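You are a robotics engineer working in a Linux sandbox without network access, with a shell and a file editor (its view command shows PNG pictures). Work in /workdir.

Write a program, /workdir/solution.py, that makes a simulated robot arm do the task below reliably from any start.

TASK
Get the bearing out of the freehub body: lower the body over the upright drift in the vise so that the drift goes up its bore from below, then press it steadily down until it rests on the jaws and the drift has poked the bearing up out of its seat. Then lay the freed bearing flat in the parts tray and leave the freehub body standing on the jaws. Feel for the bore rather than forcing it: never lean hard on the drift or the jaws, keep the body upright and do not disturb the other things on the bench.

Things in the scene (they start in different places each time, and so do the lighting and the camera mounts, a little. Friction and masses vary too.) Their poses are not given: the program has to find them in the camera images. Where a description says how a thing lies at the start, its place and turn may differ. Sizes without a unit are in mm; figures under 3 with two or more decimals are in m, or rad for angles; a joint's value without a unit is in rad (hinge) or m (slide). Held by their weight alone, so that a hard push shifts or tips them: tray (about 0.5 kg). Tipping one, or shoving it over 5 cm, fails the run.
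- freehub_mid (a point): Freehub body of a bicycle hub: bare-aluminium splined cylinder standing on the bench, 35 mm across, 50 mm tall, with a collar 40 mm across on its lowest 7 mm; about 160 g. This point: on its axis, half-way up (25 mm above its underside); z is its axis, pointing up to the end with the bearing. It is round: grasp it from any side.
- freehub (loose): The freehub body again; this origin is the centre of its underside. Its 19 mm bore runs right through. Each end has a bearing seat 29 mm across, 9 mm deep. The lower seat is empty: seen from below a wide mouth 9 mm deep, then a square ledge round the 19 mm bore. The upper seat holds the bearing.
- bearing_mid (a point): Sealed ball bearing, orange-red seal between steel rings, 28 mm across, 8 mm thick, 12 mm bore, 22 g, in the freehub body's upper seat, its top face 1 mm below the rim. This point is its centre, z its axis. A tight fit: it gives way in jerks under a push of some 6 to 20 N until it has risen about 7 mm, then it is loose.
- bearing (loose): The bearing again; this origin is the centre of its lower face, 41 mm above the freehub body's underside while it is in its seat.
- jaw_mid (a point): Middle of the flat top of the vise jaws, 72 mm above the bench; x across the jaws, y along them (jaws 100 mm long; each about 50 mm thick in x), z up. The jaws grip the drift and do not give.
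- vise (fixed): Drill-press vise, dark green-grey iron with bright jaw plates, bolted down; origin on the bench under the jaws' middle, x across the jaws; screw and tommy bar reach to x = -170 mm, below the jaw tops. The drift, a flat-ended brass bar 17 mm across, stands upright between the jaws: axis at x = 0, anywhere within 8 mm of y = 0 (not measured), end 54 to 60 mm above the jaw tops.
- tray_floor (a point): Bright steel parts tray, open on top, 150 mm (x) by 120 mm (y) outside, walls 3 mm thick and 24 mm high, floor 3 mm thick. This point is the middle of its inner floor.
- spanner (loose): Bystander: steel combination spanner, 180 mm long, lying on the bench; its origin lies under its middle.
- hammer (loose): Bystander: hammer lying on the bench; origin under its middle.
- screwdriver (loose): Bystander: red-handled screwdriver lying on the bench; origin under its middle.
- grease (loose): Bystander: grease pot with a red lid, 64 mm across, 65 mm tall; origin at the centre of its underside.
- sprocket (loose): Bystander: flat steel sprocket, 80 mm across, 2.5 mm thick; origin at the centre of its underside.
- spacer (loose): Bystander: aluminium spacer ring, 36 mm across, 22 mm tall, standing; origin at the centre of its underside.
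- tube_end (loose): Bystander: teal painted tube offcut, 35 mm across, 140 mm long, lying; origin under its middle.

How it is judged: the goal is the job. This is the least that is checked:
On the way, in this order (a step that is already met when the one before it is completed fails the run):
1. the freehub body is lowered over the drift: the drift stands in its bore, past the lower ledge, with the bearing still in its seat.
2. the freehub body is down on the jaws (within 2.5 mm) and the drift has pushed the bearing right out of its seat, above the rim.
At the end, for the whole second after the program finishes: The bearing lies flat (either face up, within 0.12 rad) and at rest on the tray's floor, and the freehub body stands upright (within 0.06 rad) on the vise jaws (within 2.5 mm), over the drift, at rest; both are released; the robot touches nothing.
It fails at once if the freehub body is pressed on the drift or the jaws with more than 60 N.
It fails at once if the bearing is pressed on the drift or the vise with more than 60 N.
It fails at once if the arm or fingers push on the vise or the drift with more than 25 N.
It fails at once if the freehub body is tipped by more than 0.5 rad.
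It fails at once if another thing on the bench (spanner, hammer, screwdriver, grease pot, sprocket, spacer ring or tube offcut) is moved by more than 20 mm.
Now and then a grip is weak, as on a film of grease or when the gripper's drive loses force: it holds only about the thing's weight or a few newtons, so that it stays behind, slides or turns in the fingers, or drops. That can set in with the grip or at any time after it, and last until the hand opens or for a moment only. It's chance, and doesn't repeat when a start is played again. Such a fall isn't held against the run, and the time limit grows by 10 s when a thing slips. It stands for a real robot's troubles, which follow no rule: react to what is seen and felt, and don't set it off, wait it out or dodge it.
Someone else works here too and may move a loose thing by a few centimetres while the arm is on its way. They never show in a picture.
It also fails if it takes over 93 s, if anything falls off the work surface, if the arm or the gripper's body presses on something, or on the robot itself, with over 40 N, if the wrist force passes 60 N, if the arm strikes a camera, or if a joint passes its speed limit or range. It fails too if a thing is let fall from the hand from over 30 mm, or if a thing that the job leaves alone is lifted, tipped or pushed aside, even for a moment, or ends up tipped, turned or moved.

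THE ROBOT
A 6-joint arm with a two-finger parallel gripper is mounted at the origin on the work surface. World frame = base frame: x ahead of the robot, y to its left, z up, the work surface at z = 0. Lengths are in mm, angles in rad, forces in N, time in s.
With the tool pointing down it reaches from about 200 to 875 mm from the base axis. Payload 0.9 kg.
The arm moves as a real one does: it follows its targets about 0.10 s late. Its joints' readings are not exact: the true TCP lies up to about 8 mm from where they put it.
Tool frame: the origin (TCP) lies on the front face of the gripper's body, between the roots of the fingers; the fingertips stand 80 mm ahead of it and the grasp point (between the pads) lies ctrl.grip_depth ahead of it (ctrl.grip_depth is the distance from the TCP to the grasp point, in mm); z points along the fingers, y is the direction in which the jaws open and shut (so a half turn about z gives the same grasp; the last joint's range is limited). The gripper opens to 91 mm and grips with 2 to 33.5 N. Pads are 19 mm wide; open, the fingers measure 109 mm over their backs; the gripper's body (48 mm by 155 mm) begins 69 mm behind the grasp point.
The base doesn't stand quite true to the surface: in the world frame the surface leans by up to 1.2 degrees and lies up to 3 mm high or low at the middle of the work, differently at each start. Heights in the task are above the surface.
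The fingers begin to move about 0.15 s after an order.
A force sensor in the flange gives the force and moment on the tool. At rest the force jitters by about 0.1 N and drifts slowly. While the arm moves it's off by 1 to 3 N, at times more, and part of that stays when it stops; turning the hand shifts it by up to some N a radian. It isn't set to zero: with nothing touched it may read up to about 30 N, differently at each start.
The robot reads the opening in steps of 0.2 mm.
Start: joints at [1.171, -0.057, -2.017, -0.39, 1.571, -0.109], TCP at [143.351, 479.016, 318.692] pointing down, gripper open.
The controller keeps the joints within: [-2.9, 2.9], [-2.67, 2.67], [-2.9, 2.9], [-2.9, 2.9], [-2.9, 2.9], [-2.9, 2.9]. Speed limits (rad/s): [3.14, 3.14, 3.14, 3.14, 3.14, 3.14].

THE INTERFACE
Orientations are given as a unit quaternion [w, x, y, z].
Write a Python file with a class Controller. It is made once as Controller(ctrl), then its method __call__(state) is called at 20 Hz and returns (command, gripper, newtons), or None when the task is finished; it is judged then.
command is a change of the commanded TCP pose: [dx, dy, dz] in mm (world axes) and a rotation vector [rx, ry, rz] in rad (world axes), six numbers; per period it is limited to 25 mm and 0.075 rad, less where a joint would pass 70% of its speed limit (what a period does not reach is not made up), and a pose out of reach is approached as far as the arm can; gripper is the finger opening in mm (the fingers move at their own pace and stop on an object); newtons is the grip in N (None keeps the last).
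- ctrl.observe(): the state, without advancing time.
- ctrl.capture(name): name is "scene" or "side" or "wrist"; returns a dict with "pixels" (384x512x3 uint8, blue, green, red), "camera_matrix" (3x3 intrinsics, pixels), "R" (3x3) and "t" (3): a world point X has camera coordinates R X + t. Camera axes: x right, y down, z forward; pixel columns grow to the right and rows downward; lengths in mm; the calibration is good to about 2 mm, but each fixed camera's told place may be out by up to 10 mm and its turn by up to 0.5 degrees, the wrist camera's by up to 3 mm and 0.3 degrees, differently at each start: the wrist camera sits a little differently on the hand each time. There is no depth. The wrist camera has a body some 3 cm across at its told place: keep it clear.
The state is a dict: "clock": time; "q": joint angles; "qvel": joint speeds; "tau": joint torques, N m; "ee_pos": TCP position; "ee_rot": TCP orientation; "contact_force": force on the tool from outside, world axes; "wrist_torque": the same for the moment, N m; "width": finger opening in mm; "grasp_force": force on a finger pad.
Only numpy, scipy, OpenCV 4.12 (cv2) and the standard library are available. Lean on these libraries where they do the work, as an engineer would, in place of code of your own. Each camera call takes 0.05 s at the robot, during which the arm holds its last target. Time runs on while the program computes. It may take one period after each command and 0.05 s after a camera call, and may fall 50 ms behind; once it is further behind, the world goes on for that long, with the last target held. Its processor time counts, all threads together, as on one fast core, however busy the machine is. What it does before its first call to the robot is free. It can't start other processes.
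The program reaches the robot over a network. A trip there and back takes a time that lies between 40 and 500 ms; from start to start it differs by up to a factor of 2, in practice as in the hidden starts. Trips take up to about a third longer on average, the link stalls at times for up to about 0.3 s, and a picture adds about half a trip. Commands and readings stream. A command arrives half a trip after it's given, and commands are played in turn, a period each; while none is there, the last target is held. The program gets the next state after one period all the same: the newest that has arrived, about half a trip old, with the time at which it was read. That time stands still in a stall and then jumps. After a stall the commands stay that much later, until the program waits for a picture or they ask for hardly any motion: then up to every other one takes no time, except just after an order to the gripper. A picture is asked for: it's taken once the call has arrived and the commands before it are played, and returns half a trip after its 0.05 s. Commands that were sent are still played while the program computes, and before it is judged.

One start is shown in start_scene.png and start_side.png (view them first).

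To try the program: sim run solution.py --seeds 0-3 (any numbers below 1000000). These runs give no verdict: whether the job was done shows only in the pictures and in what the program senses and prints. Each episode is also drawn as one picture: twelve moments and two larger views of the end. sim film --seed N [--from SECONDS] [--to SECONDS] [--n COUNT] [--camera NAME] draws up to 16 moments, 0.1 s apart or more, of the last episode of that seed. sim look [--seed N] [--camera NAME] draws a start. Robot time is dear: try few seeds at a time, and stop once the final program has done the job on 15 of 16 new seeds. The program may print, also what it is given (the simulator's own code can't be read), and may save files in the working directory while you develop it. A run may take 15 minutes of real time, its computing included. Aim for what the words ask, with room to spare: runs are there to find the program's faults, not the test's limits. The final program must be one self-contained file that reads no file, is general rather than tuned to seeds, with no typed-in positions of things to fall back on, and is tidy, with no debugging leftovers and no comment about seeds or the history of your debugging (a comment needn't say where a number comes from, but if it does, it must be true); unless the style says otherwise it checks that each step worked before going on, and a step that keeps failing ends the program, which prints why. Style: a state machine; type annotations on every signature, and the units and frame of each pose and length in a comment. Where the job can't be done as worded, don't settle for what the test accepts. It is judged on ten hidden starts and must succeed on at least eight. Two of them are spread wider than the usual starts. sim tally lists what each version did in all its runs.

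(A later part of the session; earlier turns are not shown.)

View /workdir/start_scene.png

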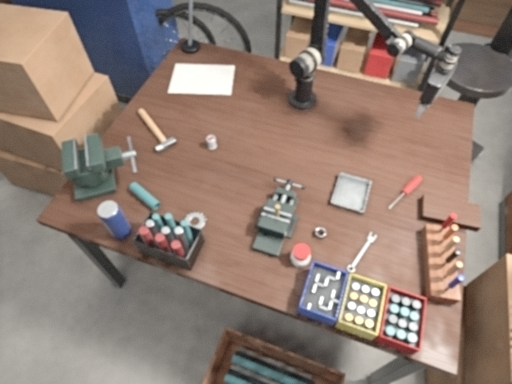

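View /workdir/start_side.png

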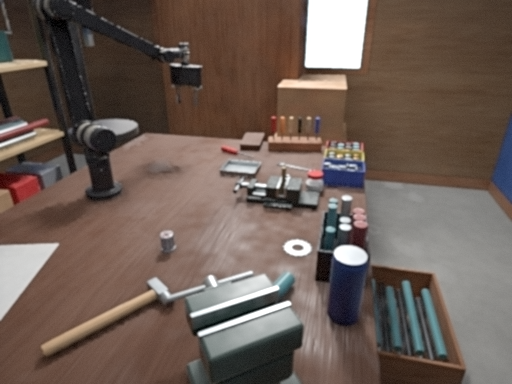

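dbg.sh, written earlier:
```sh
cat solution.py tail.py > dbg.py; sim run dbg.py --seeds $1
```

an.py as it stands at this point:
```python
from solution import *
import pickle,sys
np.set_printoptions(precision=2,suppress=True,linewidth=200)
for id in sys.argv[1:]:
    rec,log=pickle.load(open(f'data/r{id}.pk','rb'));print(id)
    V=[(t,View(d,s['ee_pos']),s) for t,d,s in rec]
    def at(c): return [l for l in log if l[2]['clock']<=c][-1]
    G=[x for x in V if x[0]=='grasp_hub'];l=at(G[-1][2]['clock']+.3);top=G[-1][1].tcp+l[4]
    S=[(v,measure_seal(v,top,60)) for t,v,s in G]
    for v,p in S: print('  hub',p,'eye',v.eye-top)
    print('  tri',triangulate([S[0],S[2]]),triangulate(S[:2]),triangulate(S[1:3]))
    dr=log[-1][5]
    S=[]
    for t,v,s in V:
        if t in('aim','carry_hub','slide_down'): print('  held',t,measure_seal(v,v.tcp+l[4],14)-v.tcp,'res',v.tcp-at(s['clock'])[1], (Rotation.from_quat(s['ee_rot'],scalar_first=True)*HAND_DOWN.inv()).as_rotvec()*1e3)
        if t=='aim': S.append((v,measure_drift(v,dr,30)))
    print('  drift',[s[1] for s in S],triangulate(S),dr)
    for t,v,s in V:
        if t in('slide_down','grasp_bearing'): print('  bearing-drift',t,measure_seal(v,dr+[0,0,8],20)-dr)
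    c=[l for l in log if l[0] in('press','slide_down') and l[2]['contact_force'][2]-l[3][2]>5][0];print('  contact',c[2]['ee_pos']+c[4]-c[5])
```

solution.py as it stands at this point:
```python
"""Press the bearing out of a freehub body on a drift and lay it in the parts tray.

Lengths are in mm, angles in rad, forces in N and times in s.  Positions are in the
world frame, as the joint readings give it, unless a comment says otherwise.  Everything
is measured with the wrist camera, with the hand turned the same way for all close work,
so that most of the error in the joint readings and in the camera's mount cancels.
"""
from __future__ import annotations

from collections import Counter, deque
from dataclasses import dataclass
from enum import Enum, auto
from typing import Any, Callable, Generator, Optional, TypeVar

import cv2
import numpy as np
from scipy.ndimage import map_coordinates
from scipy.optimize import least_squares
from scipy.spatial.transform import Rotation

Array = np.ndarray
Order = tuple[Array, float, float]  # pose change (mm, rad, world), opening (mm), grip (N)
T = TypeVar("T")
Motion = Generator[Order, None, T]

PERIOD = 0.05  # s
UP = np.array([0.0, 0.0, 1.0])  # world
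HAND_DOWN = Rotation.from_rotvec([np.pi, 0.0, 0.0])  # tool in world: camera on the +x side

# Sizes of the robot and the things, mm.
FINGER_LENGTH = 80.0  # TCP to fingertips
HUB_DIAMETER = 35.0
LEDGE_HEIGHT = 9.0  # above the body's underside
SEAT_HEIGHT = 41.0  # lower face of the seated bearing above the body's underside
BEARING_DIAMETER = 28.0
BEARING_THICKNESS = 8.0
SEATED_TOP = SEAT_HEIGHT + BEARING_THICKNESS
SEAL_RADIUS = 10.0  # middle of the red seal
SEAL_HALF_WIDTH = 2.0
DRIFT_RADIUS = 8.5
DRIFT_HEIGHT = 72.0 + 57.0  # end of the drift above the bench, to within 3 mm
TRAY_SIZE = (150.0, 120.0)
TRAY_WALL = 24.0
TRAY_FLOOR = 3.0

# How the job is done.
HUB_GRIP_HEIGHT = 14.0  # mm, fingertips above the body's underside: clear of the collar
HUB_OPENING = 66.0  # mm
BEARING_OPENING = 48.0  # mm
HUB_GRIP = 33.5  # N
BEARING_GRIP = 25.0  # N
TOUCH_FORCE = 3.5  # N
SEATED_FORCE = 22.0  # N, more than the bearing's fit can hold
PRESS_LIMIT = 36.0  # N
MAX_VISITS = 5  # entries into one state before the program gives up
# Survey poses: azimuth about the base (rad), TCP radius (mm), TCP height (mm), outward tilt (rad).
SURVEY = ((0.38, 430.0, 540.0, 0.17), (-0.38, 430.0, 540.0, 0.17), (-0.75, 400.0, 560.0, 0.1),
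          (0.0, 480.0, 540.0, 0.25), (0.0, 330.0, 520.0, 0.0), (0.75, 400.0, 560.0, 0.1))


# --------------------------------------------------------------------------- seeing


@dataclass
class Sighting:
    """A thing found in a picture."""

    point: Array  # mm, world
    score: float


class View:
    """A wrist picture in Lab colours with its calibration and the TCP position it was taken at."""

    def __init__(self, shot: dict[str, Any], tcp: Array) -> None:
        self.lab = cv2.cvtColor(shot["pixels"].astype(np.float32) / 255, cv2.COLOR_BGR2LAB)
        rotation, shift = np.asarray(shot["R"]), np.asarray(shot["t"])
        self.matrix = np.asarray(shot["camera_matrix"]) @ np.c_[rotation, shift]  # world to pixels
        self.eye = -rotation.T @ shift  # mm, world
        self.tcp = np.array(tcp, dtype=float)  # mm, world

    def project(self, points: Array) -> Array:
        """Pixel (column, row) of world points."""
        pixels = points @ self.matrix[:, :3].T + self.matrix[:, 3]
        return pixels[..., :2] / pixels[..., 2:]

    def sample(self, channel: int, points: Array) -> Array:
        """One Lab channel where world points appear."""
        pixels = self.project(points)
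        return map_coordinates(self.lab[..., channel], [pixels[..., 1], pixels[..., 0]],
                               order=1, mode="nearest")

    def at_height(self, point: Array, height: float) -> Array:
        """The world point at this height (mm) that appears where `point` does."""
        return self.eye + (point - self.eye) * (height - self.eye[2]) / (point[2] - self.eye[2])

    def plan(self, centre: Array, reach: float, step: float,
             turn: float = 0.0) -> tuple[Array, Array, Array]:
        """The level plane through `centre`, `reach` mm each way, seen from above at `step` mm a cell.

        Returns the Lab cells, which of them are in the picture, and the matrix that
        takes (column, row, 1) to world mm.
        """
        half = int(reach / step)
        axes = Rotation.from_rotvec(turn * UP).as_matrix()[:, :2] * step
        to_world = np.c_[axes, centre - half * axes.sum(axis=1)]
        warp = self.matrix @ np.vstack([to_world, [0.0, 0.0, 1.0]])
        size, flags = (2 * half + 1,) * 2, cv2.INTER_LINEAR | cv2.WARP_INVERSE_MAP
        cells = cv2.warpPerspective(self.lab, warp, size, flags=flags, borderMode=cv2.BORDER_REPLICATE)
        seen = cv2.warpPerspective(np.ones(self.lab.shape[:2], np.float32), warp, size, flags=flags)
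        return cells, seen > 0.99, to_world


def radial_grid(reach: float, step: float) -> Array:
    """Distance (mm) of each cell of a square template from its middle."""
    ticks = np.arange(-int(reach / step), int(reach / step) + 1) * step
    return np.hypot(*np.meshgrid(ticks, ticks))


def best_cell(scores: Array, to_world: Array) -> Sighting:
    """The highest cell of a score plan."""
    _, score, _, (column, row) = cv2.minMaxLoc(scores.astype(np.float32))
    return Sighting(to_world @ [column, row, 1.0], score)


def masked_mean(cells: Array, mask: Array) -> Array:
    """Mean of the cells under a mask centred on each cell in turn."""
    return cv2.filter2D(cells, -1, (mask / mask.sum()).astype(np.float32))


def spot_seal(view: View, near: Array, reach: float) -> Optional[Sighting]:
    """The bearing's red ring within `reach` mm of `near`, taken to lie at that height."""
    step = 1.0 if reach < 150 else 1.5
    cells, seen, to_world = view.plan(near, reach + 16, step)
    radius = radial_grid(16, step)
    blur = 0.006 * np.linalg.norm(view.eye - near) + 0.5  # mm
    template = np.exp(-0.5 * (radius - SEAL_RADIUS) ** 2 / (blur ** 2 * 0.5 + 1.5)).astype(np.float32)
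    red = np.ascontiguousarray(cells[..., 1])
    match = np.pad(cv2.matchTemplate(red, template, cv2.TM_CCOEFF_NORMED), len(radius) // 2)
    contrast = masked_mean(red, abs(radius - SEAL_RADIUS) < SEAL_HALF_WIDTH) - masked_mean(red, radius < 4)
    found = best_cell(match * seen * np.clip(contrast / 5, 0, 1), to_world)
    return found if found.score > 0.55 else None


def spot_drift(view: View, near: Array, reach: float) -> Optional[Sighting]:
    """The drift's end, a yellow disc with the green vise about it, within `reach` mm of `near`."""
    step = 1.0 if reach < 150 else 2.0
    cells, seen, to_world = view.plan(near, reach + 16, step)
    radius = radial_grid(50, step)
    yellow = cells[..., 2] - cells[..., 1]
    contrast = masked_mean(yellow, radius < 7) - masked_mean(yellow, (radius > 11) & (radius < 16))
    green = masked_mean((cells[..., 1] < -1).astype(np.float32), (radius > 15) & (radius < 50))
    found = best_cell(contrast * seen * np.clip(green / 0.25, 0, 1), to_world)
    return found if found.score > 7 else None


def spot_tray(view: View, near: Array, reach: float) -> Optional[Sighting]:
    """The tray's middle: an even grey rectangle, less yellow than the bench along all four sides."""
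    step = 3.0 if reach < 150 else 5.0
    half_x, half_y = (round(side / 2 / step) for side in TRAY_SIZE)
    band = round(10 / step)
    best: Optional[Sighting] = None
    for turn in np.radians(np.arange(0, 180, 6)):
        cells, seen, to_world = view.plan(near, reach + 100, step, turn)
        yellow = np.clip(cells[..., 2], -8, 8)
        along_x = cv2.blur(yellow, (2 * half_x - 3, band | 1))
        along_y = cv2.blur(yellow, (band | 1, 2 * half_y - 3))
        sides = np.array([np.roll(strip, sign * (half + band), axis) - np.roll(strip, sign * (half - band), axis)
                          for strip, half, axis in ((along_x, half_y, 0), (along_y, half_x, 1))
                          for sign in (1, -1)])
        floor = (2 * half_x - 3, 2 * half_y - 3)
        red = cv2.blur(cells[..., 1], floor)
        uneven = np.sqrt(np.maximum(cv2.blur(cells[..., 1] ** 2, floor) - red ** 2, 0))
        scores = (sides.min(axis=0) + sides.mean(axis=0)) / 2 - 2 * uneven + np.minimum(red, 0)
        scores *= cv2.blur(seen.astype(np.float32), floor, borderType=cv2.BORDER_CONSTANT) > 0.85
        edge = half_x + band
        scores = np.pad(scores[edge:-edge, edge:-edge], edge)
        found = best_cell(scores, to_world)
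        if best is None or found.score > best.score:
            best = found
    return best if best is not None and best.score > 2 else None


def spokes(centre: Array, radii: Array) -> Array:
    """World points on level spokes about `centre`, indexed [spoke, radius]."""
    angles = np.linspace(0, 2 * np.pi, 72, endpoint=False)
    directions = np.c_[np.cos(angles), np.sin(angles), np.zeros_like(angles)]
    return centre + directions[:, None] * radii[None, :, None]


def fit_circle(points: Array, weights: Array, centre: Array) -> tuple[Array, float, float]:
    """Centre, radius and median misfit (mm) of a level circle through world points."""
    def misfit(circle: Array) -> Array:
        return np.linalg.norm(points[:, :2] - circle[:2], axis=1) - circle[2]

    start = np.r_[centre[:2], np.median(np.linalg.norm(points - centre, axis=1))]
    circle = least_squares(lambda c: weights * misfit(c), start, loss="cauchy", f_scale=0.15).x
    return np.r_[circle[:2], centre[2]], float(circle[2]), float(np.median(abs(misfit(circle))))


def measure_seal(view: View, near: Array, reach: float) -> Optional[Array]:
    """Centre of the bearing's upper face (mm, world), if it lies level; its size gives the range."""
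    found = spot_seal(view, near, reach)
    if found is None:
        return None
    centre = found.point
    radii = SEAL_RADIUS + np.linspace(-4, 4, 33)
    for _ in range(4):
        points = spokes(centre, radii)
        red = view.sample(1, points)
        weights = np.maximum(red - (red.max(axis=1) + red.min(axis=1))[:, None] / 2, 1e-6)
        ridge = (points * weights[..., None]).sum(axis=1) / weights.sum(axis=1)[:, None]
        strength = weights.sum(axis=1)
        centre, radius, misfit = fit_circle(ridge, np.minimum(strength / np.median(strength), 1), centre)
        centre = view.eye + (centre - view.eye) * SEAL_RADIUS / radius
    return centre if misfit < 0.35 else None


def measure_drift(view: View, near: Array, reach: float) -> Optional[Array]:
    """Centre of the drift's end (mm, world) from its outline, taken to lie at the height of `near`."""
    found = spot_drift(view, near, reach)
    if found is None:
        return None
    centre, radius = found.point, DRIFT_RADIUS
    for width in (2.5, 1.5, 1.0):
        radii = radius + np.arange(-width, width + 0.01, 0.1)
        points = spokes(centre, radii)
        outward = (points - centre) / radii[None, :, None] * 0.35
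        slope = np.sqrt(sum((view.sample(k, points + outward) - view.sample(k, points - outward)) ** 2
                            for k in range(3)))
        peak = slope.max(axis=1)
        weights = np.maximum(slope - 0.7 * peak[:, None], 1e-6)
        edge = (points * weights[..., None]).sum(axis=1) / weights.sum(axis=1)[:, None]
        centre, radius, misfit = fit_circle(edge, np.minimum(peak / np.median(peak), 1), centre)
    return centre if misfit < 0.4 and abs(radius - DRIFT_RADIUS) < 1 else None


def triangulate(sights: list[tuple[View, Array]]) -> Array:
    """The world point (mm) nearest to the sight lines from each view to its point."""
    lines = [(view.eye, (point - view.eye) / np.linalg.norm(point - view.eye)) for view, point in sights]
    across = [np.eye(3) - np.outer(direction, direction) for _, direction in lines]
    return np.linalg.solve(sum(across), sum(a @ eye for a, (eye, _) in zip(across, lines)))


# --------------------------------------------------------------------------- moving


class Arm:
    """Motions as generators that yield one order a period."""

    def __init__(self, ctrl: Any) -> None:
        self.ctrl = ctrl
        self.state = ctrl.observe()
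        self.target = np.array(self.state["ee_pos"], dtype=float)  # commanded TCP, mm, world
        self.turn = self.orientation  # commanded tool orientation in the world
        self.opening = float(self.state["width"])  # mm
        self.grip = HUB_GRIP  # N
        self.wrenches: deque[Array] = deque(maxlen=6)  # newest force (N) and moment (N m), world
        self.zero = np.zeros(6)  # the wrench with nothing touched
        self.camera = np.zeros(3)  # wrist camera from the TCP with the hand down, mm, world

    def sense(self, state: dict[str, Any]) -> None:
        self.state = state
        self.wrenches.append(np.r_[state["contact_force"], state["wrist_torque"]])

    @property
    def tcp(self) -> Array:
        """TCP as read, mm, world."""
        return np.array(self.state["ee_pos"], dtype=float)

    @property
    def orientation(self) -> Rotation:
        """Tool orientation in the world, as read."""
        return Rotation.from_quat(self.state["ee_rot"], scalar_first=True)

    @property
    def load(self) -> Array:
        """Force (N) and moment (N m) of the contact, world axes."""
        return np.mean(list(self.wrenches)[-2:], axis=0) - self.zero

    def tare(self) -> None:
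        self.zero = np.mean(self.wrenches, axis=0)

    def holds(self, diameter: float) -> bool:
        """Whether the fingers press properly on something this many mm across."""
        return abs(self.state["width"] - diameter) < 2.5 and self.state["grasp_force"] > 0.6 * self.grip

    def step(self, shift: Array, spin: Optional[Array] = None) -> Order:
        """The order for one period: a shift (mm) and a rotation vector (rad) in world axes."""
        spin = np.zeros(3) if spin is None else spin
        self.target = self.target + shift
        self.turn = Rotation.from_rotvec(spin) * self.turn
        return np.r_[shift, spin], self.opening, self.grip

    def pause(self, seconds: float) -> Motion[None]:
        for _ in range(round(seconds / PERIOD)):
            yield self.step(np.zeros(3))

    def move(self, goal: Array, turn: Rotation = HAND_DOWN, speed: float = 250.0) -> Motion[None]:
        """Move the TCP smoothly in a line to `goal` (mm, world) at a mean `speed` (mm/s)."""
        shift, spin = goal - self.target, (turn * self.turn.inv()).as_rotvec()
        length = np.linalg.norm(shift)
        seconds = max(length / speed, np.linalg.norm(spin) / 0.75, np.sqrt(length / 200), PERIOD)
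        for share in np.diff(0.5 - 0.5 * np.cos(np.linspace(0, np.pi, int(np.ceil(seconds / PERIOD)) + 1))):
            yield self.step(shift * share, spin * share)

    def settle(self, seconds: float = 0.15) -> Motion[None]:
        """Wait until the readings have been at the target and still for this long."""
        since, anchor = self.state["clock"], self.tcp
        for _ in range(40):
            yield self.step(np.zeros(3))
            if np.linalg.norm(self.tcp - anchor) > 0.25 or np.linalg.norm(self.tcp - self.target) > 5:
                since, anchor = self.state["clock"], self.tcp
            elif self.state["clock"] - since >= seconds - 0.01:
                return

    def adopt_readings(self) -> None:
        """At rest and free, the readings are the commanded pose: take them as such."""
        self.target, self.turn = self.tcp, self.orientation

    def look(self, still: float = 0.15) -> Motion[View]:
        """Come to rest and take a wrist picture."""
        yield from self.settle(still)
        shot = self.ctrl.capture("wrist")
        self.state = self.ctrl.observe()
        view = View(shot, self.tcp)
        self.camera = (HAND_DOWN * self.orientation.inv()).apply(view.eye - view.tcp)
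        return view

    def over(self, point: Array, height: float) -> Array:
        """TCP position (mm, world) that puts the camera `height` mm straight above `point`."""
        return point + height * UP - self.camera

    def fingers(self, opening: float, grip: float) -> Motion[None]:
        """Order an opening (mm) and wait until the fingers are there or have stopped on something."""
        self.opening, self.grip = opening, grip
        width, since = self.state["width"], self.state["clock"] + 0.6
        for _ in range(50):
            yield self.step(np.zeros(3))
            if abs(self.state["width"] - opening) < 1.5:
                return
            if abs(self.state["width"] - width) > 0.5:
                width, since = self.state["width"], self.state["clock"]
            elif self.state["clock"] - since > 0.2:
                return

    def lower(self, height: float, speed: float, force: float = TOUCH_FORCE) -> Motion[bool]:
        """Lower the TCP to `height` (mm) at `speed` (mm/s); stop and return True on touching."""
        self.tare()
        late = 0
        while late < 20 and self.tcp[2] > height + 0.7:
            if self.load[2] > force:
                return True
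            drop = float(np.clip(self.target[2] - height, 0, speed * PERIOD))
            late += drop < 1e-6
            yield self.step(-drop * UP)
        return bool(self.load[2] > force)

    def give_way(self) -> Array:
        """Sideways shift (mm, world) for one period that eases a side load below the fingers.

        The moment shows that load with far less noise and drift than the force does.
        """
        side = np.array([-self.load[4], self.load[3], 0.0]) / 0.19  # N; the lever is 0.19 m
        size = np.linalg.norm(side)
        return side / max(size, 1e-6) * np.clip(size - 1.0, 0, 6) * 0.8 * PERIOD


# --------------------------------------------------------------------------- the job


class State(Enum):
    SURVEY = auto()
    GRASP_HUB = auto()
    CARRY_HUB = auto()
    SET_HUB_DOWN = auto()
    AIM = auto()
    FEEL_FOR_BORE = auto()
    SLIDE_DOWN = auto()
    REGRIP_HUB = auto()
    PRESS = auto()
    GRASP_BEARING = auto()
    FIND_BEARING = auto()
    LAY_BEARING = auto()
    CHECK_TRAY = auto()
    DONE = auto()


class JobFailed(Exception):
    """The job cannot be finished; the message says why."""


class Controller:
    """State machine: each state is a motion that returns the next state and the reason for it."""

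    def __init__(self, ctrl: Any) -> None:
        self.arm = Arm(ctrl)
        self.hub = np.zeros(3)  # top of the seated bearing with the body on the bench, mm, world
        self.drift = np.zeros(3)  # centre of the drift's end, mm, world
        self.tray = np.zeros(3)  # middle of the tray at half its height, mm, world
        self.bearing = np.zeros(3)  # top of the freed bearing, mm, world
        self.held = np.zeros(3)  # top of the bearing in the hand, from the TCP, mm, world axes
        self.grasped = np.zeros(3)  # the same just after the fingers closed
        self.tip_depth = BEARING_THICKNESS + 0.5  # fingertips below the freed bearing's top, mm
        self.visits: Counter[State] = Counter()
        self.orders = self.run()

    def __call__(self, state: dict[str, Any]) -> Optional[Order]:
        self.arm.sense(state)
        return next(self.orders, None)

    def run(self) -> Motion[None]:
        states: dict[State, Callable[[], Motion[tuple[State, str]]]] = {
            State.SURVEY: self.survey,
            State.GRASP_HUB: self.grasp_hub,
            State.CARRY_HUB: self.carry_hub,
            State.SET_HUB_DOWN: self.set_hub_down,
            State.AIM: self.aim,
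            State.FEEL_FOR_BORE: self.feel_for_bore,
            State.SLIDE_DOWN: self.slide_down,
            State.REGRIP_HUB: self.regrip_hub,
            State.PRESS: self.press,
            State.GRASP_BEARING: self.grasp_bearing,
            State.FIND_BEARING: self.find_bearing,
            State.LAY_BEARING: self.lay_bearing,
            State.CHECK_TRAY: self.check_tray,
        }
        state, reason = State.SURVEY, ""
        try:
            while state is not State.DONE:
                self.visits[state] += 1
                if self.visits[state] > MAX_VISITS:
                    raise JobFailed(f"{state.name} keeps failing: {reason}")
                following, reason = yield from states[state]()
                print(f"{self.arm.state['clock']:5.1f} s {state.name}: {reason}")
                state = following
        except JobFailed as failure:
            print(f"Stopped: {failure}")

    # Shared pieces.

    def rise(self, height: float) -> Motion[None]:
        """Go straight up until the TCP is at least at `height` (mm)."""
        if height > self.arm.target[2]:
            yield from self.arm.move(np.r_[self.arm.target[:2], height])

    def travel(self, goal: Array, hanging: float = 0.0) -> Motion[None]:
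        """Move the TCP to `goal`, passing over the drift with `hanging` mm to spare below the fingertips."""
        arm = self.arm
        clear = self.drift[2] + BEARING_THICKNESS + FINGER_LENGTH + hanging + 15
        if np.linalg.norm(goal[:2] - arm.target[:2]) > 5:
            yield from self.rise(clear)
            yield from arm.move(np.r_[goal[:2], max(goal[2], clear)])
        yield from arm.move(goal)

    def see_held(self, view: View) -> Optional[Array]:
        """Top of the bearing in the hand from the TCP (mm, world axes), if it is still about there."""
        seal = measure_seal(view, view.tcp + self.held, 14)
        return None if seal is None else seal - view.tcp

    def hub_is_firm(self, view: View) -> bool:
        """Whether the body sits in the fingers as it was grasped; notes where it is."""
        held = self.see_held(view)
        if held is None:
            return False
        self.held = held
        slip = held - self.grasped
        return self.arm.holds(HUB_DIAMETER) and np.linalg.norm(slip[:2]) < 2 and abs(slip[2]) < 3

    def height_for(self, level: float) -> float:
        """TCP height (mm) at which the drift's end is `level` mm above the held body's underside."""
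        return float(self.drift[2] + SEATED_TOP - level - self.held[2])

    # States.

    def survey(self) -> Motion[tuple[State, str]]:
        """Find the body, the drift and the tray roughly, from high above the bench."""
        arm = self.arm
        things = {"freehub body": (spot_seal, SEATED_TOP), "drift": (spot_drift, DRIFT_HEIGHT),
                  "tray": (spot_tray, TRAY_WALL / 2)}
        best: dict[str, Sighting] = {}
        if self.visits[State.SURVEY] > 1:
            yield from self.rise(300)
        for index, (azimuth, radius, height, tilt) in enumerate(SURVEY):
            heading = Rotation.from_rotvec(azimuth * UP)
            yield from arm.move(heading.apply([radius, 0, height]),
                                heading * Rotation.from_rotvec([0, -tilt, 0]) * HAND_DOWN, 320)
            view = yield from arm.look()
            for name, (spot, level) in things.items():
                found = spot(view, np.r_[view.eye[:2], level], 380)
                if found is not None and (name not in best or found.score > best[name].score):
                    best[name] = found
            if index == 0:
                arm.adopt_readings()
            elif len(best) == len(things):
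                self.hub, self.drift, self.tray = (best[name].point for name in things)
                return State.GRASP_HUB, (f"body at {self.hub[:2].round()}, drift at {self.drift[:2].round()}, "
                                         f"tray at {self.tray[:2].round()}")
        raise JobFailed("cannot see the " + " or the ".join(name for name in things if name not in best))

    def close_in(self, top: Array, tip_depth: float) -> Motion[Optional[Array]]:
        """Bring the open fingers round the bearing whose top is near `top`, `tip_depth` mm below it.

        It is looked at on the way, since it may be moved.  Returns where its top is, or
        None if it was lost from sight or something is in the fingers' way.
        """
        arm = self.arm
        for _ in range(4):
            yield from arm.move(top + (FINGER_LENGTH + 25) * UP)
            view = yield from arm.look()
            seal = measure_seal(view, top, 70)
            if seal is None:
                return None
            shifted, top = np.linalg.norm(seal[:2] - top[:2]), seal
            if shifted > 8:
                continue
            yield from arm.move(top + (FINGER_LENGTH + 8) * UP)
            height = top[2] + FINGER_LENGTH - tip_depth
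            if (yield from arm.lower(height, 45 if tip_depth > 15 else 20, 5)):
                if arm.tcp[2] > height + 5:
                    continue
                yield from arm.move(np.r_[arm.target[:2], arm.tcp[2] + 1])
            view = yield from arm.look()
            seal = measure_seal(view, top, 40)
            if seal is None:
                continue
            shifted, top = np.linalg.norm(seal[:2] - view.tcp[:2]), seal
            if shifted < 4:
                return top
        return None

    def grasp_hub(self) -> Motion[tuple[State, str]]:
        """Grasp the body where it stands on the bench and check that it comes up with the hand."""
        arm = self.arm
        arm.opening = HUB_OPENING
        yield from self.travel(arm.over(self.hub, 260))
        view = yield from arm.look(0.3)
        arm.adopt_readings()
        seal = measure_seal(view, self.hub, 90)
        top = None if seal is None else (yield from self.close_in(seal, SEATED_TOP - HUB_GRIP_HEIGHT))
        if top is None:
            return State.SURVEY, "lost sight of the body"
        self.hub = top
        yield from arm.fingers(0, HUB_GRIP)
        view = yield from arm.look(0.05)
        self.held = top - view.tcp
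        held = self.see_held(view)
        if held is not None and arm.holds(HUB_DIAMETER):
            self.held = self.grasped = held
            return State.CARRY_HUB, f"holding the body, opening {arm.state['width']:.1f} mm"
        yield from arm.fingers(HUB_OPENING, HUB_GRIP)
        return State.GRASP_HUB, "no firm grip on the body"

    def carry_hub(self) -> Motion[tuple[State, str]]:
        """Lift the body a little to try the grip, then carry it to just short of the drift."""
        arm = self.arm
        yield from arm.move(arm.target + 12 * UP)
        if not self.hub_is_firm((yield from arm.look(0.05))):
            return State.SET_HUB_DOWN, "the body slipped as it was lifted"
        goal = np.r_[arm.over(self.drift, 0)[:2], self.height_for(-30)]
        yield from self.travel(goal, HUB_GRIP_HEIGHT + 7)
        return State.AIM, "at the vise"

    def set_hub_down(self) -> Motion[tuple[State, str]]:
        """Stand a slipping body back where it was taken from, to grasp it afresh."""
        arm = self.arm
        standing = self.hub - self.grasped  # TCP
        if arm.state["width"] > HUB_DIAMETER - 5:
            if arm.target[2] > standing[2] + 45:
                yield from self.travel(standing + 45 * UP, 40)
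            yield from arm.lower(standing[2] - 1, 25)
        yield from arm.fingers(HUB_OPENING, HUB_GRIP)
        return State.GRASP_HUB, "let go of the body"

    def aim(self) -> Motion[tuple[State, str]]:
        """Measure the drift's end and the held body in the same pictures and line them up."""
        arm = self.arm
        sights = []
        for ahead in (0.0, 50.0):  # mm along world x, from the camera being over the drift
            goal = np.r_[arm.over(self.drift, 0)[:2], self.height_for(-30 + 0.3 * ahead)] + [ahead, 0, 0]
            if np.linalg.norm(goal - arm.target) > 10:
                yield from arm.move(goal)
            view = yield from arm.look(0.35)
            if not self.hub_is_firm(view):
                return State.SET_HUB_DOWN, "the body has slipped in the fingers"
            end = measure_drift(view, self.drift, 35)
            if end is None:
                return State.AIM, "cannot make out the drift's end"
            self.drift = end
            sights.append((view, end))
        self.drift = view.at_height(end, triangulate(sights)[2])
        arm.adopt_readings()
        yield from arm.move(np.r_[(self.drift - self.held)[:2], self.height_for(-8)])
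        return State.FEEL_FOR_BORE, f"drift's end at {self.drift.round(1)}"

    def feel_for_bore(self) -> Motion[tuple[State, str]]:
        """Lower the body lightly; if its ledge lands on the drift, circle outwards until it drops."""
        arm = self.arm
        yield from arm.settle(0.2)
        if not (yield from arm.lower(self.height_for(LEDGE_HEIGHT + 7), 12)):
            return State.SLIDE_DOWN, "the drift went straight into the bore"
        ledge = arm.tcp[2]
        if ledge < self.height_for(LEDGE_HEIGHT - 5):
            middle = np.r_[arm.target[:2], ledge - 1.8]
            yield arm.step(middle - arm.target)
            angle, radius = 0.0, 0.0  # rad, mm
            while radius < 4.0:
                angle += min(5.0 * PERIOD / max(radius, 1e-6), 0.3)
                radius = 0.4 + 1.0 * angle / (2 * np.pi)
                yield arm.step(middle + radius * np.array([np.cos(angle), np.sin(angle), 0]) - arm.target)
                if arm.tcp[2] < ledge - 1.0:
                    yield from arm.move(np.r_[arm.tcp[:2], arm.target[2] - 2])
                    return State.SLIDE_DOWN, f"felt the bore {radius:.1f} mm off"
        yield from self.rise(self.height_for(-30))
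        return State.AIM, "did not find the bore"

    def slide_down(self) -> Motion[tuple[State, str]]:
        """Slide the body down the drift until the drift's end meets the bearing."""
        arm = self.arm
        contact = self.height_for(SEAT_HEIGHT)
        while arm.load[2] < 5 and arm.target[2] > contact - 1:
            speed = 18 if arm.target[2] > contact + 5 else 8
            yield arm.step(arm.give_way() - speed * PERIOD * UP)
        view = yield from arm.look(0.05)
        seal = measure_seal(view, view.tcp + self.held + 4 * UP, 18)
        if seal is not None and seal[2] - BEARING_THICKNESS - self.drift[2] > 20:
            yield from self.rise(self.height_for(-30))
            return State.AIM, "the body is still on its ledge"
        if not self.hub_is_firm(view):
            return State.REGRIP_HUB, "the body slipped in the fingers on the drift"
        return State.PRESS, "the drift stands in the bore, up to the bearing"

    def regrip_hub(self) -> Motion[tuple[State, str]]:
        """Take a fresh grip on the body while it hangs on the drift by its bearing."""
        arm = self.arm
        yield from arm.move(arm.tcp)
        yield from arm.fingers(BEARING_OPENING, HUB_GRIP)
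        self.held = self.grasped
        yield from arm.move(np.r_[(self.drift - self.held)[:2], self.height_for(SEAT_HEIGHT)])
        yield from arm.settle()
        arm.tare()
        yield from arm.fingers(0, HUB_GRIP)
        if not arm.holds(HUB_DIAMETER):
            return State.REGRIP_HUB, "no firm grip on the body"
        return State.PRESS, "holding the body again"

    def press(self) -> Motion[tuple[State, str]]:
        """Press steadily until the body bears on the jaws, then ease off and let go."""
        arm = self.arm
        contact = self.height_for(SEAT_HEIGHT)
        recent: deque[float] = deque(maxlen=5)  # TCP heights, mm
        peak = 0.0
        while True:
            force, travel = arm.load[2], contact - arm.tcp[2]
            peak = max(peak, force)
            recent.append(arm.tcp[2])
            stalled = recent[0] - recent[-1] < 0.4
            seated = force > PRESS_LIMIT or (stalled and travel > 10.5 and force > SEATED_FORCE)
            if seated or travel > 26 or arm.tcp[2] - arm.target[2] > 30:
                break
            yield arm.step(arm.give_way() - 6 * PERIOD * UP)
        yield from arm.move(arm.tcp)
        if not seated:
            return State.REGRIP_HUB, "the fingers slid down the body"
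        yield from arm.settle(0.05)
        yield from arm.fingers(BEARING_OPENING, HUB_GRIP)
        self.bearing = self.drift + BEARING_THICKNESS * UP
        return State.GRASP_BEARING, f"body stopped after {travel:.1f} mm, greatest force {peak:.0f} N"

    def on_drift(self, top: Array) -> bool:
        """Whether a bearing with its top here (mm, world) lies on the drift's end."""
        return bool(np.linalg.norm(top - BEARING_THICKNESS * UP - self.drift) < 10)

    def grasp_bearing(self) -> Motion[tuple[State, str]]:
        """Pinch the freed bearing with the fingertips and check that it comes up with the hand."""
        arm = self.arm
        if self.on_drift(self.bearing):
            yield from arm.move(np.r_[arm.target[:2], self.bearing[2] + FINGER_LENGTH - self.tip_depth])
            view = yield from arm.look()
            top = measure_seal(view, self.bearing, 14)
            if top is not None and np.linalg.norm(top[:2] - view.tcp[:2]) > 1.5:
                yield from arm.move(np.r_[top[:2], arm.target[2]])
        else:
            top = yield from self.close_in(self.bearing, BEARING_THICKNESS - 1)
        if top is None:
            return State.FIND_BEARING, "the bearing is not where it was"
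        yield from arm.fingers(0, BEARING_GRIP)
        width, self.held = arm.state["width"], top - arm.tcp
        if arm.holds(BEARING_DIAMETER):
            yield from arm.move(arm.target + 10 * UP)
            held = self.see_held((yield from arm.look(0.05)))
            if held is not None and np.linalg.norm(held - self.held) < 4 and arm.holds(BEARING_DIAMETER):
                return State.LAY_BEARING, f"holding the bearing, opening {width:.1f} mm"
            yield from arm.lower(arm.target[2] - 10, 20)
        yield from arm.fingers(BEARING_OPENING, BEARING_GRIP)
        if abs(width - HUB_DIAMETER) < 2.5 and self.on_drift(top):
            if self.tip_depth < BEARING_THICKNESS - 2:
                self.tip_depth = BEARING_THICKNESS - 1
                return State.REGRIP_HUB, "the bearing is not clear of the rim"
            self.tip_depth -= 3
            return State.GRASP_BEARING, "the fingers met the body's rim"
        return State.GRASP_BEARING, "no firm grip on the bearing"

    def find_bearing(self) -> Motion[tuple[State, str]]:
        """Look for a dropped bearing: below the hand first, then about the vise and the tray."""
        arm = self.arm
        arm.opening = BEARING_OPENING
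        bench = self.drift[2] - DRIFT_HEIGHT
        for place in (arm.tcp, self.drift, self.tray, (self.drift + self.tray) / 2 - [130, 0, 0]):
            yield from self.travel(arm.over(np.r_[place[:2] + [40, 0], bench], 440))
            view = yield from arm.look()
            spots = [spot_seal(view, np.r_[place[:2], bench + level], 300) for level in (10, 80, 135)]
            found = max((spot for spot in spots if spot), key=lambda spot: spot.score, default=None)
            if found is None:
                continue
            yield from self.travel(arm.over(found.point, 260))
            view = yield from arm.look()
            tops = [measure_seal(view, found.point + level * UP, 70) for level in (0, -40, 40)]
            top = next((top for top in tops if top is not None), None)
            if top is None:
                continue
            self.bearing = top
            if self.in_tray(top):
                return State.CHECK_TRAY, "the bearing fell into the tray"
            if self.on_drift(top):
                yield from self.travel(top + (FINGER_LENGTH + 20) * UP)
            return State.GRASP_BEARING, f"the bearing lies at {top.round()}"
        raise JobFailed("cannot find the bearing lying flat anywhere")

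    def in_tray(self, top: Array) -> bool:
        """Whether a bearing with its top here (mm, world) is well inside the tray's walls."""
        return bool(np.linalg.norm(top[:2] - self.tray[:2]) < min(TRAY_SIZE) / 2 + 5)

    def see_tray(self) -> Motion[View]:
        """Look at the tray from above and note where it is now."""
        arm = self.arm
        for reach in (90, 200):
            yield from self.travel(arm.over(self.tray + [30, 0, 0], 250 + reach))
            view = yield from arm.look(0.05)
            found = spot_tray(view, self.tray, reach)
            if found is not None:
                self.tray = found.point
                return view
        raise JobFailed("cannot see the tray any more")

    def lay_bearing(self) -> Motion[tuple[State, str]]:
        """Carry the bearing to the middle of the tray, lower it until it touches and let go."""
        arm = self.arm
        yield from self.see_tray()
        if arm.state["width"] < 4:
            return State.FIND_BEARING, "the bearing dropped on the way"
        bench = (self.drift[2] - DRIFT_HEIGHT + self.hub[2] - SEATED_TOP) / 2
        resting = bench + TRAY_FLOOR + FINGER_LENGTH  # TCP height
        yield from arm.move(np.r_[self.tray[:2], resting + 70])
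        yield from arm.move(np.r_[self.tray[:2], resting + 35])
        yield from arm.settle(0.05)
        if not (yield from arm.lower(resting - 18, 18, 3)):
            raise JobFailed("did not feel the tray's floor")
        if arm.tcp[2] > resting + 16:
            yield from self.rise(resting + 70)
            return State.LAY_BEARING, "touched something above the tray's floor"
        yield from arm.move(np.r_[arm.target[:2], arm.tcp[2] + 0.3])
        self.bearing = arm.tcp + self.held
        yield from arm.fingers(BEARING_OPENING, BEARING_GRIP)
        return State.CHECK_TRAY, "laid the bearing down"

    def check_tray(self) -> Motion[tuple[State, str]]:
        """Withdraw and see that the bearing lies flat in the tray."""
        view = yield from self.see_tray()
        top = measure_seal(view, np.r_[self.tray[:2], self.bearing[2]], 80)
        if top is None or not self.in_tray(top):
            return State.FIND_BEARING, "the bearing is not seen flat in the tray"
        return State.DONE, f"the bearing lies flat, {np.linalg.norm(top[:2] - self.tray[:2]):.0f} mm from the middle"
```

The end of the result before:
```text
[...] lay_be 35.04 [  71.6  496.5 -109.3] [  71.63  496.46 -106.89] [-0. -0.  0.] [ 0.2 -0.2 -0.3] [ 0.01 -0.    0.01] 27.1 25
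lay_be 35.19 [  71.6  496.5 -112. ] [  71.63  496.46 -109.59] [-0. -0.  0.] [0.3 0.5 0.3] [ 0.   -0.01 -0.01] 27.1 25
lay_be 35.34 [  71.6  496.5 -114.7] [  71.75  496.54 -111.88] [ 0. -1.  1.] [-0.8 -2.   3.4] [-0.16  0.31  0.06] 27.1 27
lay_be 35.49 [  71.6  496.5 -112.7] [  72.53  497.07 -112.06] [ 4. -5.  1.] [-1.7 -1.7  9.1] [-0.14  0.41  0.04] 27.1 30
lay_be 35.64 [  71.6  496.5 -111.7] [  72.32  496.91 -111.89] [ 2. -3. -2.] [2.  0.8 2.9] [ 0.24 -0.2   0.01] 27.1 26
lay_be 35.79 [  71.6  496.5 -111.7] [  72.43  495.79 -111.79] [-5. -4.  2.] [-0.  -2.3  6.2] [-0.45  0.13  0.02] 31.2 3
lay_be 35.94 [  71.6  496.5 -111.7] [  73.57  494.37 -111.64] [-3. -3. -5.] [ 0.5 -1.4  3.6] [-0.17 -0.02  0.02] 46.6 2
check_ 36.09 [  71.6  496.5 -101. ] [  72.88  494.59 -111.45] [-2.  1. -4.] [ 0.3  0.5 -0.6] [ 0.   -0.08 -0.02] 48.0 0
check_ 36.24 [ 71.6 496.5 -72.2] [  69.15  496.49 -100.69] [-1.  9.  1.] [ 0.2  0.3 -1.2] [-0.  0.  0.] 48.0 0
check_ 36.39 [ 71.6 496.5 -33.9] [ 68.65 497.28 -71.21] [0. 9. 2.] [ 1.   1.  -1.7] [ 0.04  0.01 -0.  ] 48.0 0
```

```bash
cd /workdir; python3 - <<'E'
import pickle,numpy as np
for id,t,tr in((42961,31.6,(476,396)),(44351,38.6,(465,331))):
    rec,log=pickle.load(open(f'data/r{id}.pk','rb'))
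    print([ (a,round(s['clock'],1)) for a,d,s in rec[-4:]])
    for l in log:
        if abs(l[2]['clock']-t)<.08: p=l[2]['ee_pos'];print(l[2]['clock'],p,np.hypot(*(p[:2]-tr)))
E
python3 - <<'E'
import re
s=open('/workdir/solution.py').read()
def rep(a,b):
    global s
    assert s.count(a)==1,(s.count(a),a); s=s.replace(a,b)
def between(a,b,new):
    global s
    i=s.index(a);j=s.index(b,i); s=s[:i]+new+s[j:]
rep('''        red = cv2.blur(cells[..., 1], floor)
        uneven = np.sqrt(np.maximum(cv2.blur(cells[..., 1] ** 2, floor) - red ** 2, 0))
''','''        tint = np.minimum(cells[..., 1], 6)  # capped, so that a bearing in the tray hardly counts
        red = cv2.blur(tint, floor)
        uneven = np.sqrt(np.maximum(cv2.blur(tint ** 2, floor) - red ** 2, 0))
''')
rep("- 2 * uneven +","- 1.5 * uneven +")
rep('''        self.camera = np.zeros(3)''','''        self.residuals: list[Array] = []  # read minus commanded pose at each rest: mm, rad, world
        self.camera = np.zeros(3)''')
between("    def adopt_readings","    def look",'''    def align_with_readings(self) -> None:
        """Remove the standing difference between the commanded and the read pose.

        Joint friction leaves an error at any one stop, so the median of all stops is used.
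        """
        bias = np.median(self.residuals, axis=0)
        self.target = self.target + bias[:3]
        self.turn = Rotation.from_rotvec(bias[3:]) * self.turn
        self.residuals = [residual - bias for residual in self.residuals]

''')
rep('''        view = View(shot, self.tcp)
''','''        view = View(shot, self.tcp)
        self.residuals.append(np.r_[self.tcp - self.target, (self.orientation * self.turn.inv()).as_rotvec()])
''')
between("    def lower(","    def give_way",'''    def lower(self, height: float, speed: float, force: float = TOUCH_FORCE) -> Motion[bool]:
        """Lower the TCP to `height` (mm) at `speed` (mm/s); stop and return True on touching.

        The force reading wanders in motion, so a light load counts only if the hand slows too.
        """
        self.tare()
        late = 0
        while late < 20 and self.tcp[2] > height + 0.7:
            drop, before = float(np.clip(self.target[2] - height, 0, speed * PERIOD)), self.tcp[2]
            late += drop < 1e-6
            yield self.step(-drop * UP)
            slowed = before - self.tcp[2] < 0.5 * speed * PERIOD
            if self.load[2] > (force if slowed else force + 4):
                return True
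        return False

''')
rep("* 0.8 * PERIOD","* 1.1 * PERIOD")
rep('''            if index == 0:
                arm.adopt_readings()
            elif len(best)''','''            if index > 0 and len(best)''')
rep('''        self.tip_depth =''' + ''' BEARING_THICKNESS + 0.5''','''        self.range_error = np.zeros(3)  # true minus size-judged place of the held seal, mm, world axes
        self.tip_depth = BEARING_THICKNESS + 0.5''')
rep("return None if seal is None else seal - view.tcp","return None if seal is None else seal + self.range_error - view.tcp")
between("    def close_in(","    def carry_hub",'''    def close_in(self, top: Array, tip_depth: float) -> Motion[Optional[Array]]:
        """Bring the open fingers round the bearing whose top is near `top`, `tip_depth` mm below it.

        It is looked at all the way, since it may be moved.  Returns where its top is, from
        the sight lines, or None if it was lost from sight or something is in the fingers' way.
        """
        arm = self.arm
        for _ in range(3):
            yield from self.travel(arm.over(top, 220))
            above = yield from arm.look(0.3)
            arm.align_with_readings()
            top = first = measure_seal(above, top, 80)
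            if top is None:
                return None
            yield from arm.move(top + (FINGER_LENGTH + 22) * UP)
            view = yield from arm.look()
            top = measure_seal(view, first, 70)
            if top is None:
                return None
            if np.linalg.norm(top[:2] - first[:2]) > 6:
                continue
            top = triangulate([(above, first), (view, top)])
            height = top[2] + FINGER_LENGTH - tip_depth
            yield from arm.move(top + (FINGER_LENGTH + 10) * UP)
            if (yield from arm.lower(height, 40 if tip_depth > 15 else 15)):
                yield from arm.move(np.r_[arm.target[:2], arm.tcp[2] + 1.5])
            view = yield from arm.look(0.25)
            seal = measure_seal(view, top, 50)
            if seal is not None and np.linalg.norm(seal[:2] - top[:2]) < 5 and view.tcp[2] < height + 6:
                top = view.at_height(seal, triangulate([(above, first), (view, seal)])[2])
                self.range_error = top - seal
                return top
            top = top if seal is None else seal
        return None

    def grasp_hub(self) -> Motion[tuple[State, str]]:
        """Grasp the body where it stands on the bench."""
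        arm = self.arm
        arm.opening = HUB_OPENING
        top = yield from self.close_in(self.hub, SEATED_TOP - HUB_GRIP_HEIGHT)
        if top is None:
            return State.SURVEY, "lost sight of the body"
        self.hub = top
        yield from arm.fingers(0, HUB_GRIP)
        view = yield from arm.look(0.05)
        self.held = top - view.tcp
        held = self.see_held(view)
        if held is not None and arm.holds(HUB_DIAMETER):
            self.held = self.grasped = held
            return State.CARRY_HUB, f"holding the body, opening {arm.state['width']:.1f} mm"
        yield from arm.fingers(HUB_OPENING, HUB_GRIP)
        return State.GRASP_HUB, "no firm grip on the body"

''')
rep("        arm.adopt_readings()\n        yield from arm.move(np.r_[(self.drift","        arm.align_with_readings()\n        yield from arm.move(np.r_[(self.drift")
between("    def feel_for_bore","    def slide_down",'''    def sweep_ledge(self, outward: Array) -> Motion[bool]:
        """Slide the body lightly in and out along `outward` (unit, world); True if it drops."""
        arm = self.arm
        start, ledge = arm.target.copy(), arm.tcp[2]
        yield arm.step((ledge - 1.6 - start[2]) * UP)
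        for sense in (-1, 1):
            while sense * (arm.tcp - start) @ outward < 3.5 and sense * (arm.target - start) @ outward < 7:
                yield arm.step(sense * 4.5 * PERIOD * outward)
                if arm.tcp[2] < ledge - 1.0:
                    yield from arm.move(np.r_[arm.tcp[:2], arm.target[2] - 2])
                    return True
        yield from arm.move(np.r_[arm.target[:2], ledge + 3])
        return False

    def feel_for_bore(self) -> Motion[tuple[State, str]]:
        """Lower the body lightly; if its ledge lands on the drift, sweep lanes until it drops.

        The lanes run towards the base: sideways the arm is too soft to drag the body, so it
        is lifted to change lanes.
        """
        arm = self.arm
        middle = arm.target[:2]  # TCP
        outward = np.r_[middle, 0] / np.linalg.norm(middle)
        for lane in (0.0, 1.5, -1.5, 3.0, -3.0):  # mm
            yield from arm.move(np.r_[middle, arm.target[2]] + lane * np.cross(UP, outward))
            yield from arm.settle(0.5 if lane else 0.2)
            if not (yield from arm.lower(self.height_for(LEDGE_HEIGHT + 7), 8 if lane else 12, 3)):
                return State.SLIDE_DOWN, f"the drift went straight into the bore in lane {lane} mm"
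            if arm.tcp[2] > self.height_for(LEDGE_HEIGHT - 5):
                break
            if (yield from self.sweep_ledge(outward)):
                return State.SLIDE_DOWN, f"felt the bore {(arm.tcp[:2] - middle).round(1)} mm off"
        yield from self.rise(self.height_for(-30))
        return State.AIM, "did not find the bore"

''')
rep('''        yield from arm.move(arm.tcp)
        if not seated:''','''        yield from arm.move(arm.tcp + 0.3 * UP)
        if not seated:''')
rep("width, self.held = arm.state[\"width\"], top - arm.tcp","width, self.held = arm.state[\"width\"], top - arm.tcp")
rep('''resting - 18, 18, 3)''','''resting - 18, 14, 2.5)''')
rep("resting + 35]","resting + 30]")
rep('''arm.tcp[2] + 0.3])
        self.bearing = arm.tcp + self.held
        yield from arm.fingers(BEARING_OPENING, BEARING_GRIP)''','''arm.tcp[2] + 1.2])
        yield from arm.settle(0.1)
        self.bearing = arm.tcp + self.held
        yield from arm.fingers(BEARING_DIAMETER + 10, BEARING_GRIP)''')
rep('''            yield from self.travel(arm.over(found.point, 260))''','''            yield from self.travel(arm.over(found.point, 220))''')
open('/workdir/solution.py','w').write(s)
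E
cat > t2.py <<'E'
from solution import *
import pickle,glob,sys
for f in sorted(glob.glob('data/r*.pk')):
    rec,log=pickle.load(open(f,'rb'));o=[]
    for t,d,s in rec:
        v=View(d,s['ee_pos'])
        if t in('lay_bearing','check_tray') or t=='survey':
            r=spot_tray(v,np.r_[v.eye[:2]-[30*(t!='survey'),0],12],380 if t=='survey' else 90);o.append((t[:3],r and (r.point[:2].round().tolist(),round(r.score,1))))
    print(f,o)
E
python3 t2.py; sh dbg.sh 3-8
```

```text
[('grasp_bearing', 29.5), ('lay_bearing', 32.2), ('check_tray', 37.8), ('check_tray', 38.9)]
31.525 [424.07577818 326.97945625 276.86587039] 86.37106153511772
31.575 [424.27793261 339.61768196 278.02002899] 76.51233915356023
31.625 [424.45574468 351.08882614 279.06654692] 68.36536984306329
31.675 [424.60900406 361.3246169  280.00112378] 61.99529543921033
[('grasp_bearing', 36.5), ('grasp_bearing', 37.9), ('lay_bearing', 39.9), ('check_tray', 46.2)]
38.5583 [567.88477978  71.16847295 240.09071266] 279.45965784277104
38.6083 [561.9577286   81.37991206 241.63964285] 267.7890764003835
38.6583 [555.27485248  92.88482291 243.53719149] 254.6534636560826
data/r42248.pk [('sur', ([610.0, -217.0], 2.7)), ('sur', ([610.0, -208.0], 5.4)), ('lay', ([600.0, -208.0], 4.1)), ('che', ([603.0, -216.0], 3.2)), ('che', ([602.0, -216.0], 3.2))]
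data/r42961.pk [('sur', ([476.0, 396.0], 4.3)), ('sur', None), ('lay', ([488.0, 381.0], 6.2)), ('che', ([488.0, 391.0], 5.0)), ('che', ([488.0, 391.0], 5.7))]
data/r44351.pk [('sur', ([465.0, 331.0], 7.6)), ('sur', None), ('lay', ([449.0, 351.0], 7.6)), ('che', ([451.0, 358.0], 7.1))]
seed 3: ran (38.93 s, 0.35 s of it while the program computed)
  peaks (forces smoothed over 0.04 s; joint_speed as a share of its limit): {'wrist_N': 20.92, 'joint_speed': 0.32}; upsets: ['tray was moved 25 mm at 29.6 s']
  printed:
    id 44351
      4.7 s SURVEY: body at [ 584. -232.], drift at [585.  50.], tray at [465. 331.]
     11.4 s GRASP_HUB: holding the body, opening 35.2 mm
     14.3 s CARRY_HUB: at the vise
     17.1 s AIM: drift's end at [584.7  49.3 132.1]
     19.6 s FEEL_FOR_BORE: the drift went straight into the bore in lane 0.0 mm
     21.6 s SLIDE_DOWN: the drift stands in the bore, up to the bearing
     26.4 s PRESS: body stopped after 15.5 mm, greatest force 22 N
     28.8 s GRASP_BEARING: holding the bearing, opening 26.9 mm
     35.5 s LAY_BEARING: laid the bearing down
     37.5 s CHECK_TRAY: the bearing lies flat, 1 mm from the middle
seed 4: ran (42.35 s, 0.37 s of it while the program computed)
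  peaks (forces smoothed over 0.04 s; joint_speed as a share of its limit): {'wrist_N': 20.89, 'joint_speed': 0.32}
  printed:
    id 42268
      4.7 s SURVEY: body at [421. 351.], drift at [627.  60.], tray at [ 579. -371.]
     13.2 s GRASP_HUB: holding the body, opening 35.0 mm
     16.1 s CARRY_HUB: at the vise
     19.2 s AIM: drift's end at [623.5  60.8 137. ]
     22.0 s FEEL_FOR_BORE: the drift went straight into the bore in lane 0.0 mm
     24.0 s SLIDE_DOWN: the drift stands in the bore, up to the bearing
     29.9 s PRESS: body stopped after 19.3 mm, greatest force 22 N
     32.3 s GRASP_BEARING: holding the bearing, opening 27.1 mm
     39.0 s LAY_BEARING: laid the bearing down
     41.0 s CHECK_TRAY: the bearing lies flat, 2 mm from the middle
seed 5: ran (41.75 s, 0.38 s of it while the program computed)
  peaks (forces smoothed over 0.04 s; joint_speed as a share of its limit): {'wrist_N': 20.42, 'joint_speed': 0.32}
  printed:
    id 42288
      4.8 s SURVEY: body at [520. 191.], drift at [ 609. -136.], tray at [ 404. -294.]
     12.5 s GRASP_HUB: holding the body, opening 34.7 mm
     15.5 s CARRY_HUB: at the vise
     18.8 s AIM: drift's end at [ 610.3 -134.7  129.8]
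     21.4 s FEEL_FOR_BORE: the drift went straight into the bore in lane 0.0 mm
     23.6 s SLIDE_DOWN: the drift stands in the bore, up to the bearing
     28.8 s PRESS: body stopped after 16.3 mm, greatest force 22 N
     31.2 s GRASP_BEARING: holding the bearing, opening 27.1 mm
     38.3 s LAY_BEARING: laid the bearing down
     40.4 s CHECK_TRAY: the bearing lies flat, 4 mm from the middle
seed 6: ran (38.32 s, 0.38 s of it while the program computed)
  peaks (forces smoothed over 0.04 s; joint_speed as a share of its limit): {'wrist_N': 19.91, 'joint_speed': 0.32}
  printed:
    id 42253
      4.5 s SURVEY: body at [ 485. -210.], drift at [475. -67.], tray at [408. 237.]
     11.5 s GRASP_HUB: holding the body, opening 34.3 mm
     14.1 s CARRY_HUB: at the vise
     17.0 s AIM: drift's end at [476.2 -70.4 139.4]
     19.6 s FEEL_FOR_BORE: the drift went straight into the bore in lane 0.0 mm
     21.7 s SLIDE_DOWN: the drift stands in the bore, up to the bearing
     25.9 s PRESS: body stopped after 16.4 mm, greatest force 22 N
     28.3 s GRASP_BEARING: holding the bearing, opening 26.9 mm
     35.0 s LAY_BEARING: laid the bearing down
     36.9 s CHECK_TRAY: the bearing lies flat, 2 mm from the middle
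seed 7: ran (43.38 s, 0.36 s of it while the program computed)
  peaks (forces smoothed over 0.04 s; joint_speed as a share of its limit): {'wrist_N': 21.14, 'joint_speed': 0.32}
  printed:
    id 44045
      5.0 s SURVEY: body at [382. 405.], drift at [520.  20.], tray at [ 456. -272.]
     13.1 s GRASP_HUB: holding the body, opening 34.7 mm
     16.2 s CARRY_HUB: at the vise
     19.8 s AIM: drift's end at [519.7  21.7 133.2]
     22.3 s FEEL_FOR_BORE: the drift went straight into the bore in lane 0.0 mm
     24.4 s SLIDE_DOWN: the drift stands in the bore, up to the bearing
     29.0 s PRESS: body stopped after 14.5 mm, greatest force 22 N
     31.4 s GRASP_BEARING: no firm grip on the bearing
     33.0 s GRASP_BEARING: holding the bearing, opening 27.1 mm
     40.0 s LAY_BEARING: laid the bearing down
     42.0 s CHECK_TRAY: the bearing lies flat, 4 mm from the middle
seed 8: ran (38.57 s, 0.36 s of it while the program computed)
  peaks (forces smoothed over 0.04 s; joint_speed as a share of its limit): {'wrist_N': 21.51, 'joint_speed': 0.32}; upsets: ['tray was moved 16 mm at 30.8 s']
  printed:
    id 41996
      4.4 s SURVEY: body at [ 446. -317.], drift at [445.  -4.], tray at [533. 232.]
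     11.2 s GRASP_HUB: holding the body, opening 35.2 mm
     14.0 s CARRY_HUB: at the vise
     17.1 s AIM: drift's end at [447.6  -4.3 133.9]
     19.8 s FEEL_FOR_BORE: the drift went straight into the bore in lane 0.0 mm
     21.8 s SLIDE_DOWN: the drift stands in the bore, up to the bearing
     26.0 s PRESS: body stopped after 16.4 mm, greatest force 22 N
     28.7 s GRASP_BEARING: holding the bearing, opening 27.1 mm
     35.3 s LAY_BEARING: laid the bearing down
     37.2 s CHECK_TRAY: the bearing lies flat, 17 mm from the middle
seed 3 drawn, picture: /workdir/pics/film_17_3.png
seed 4 drawn, picture: /workdir/pics/film_17_4.png
seed 5 drawn, picture: /workdir/pics/film_17_5.png
seed 6 drawn, picture: /workdir/pics/film_17_6.png
seed 7 drawn, picture: /workdir/pics/film_17_7.png
seed 8 drawn, picture: /workdir/pics/film_17_8.png
6 run
```

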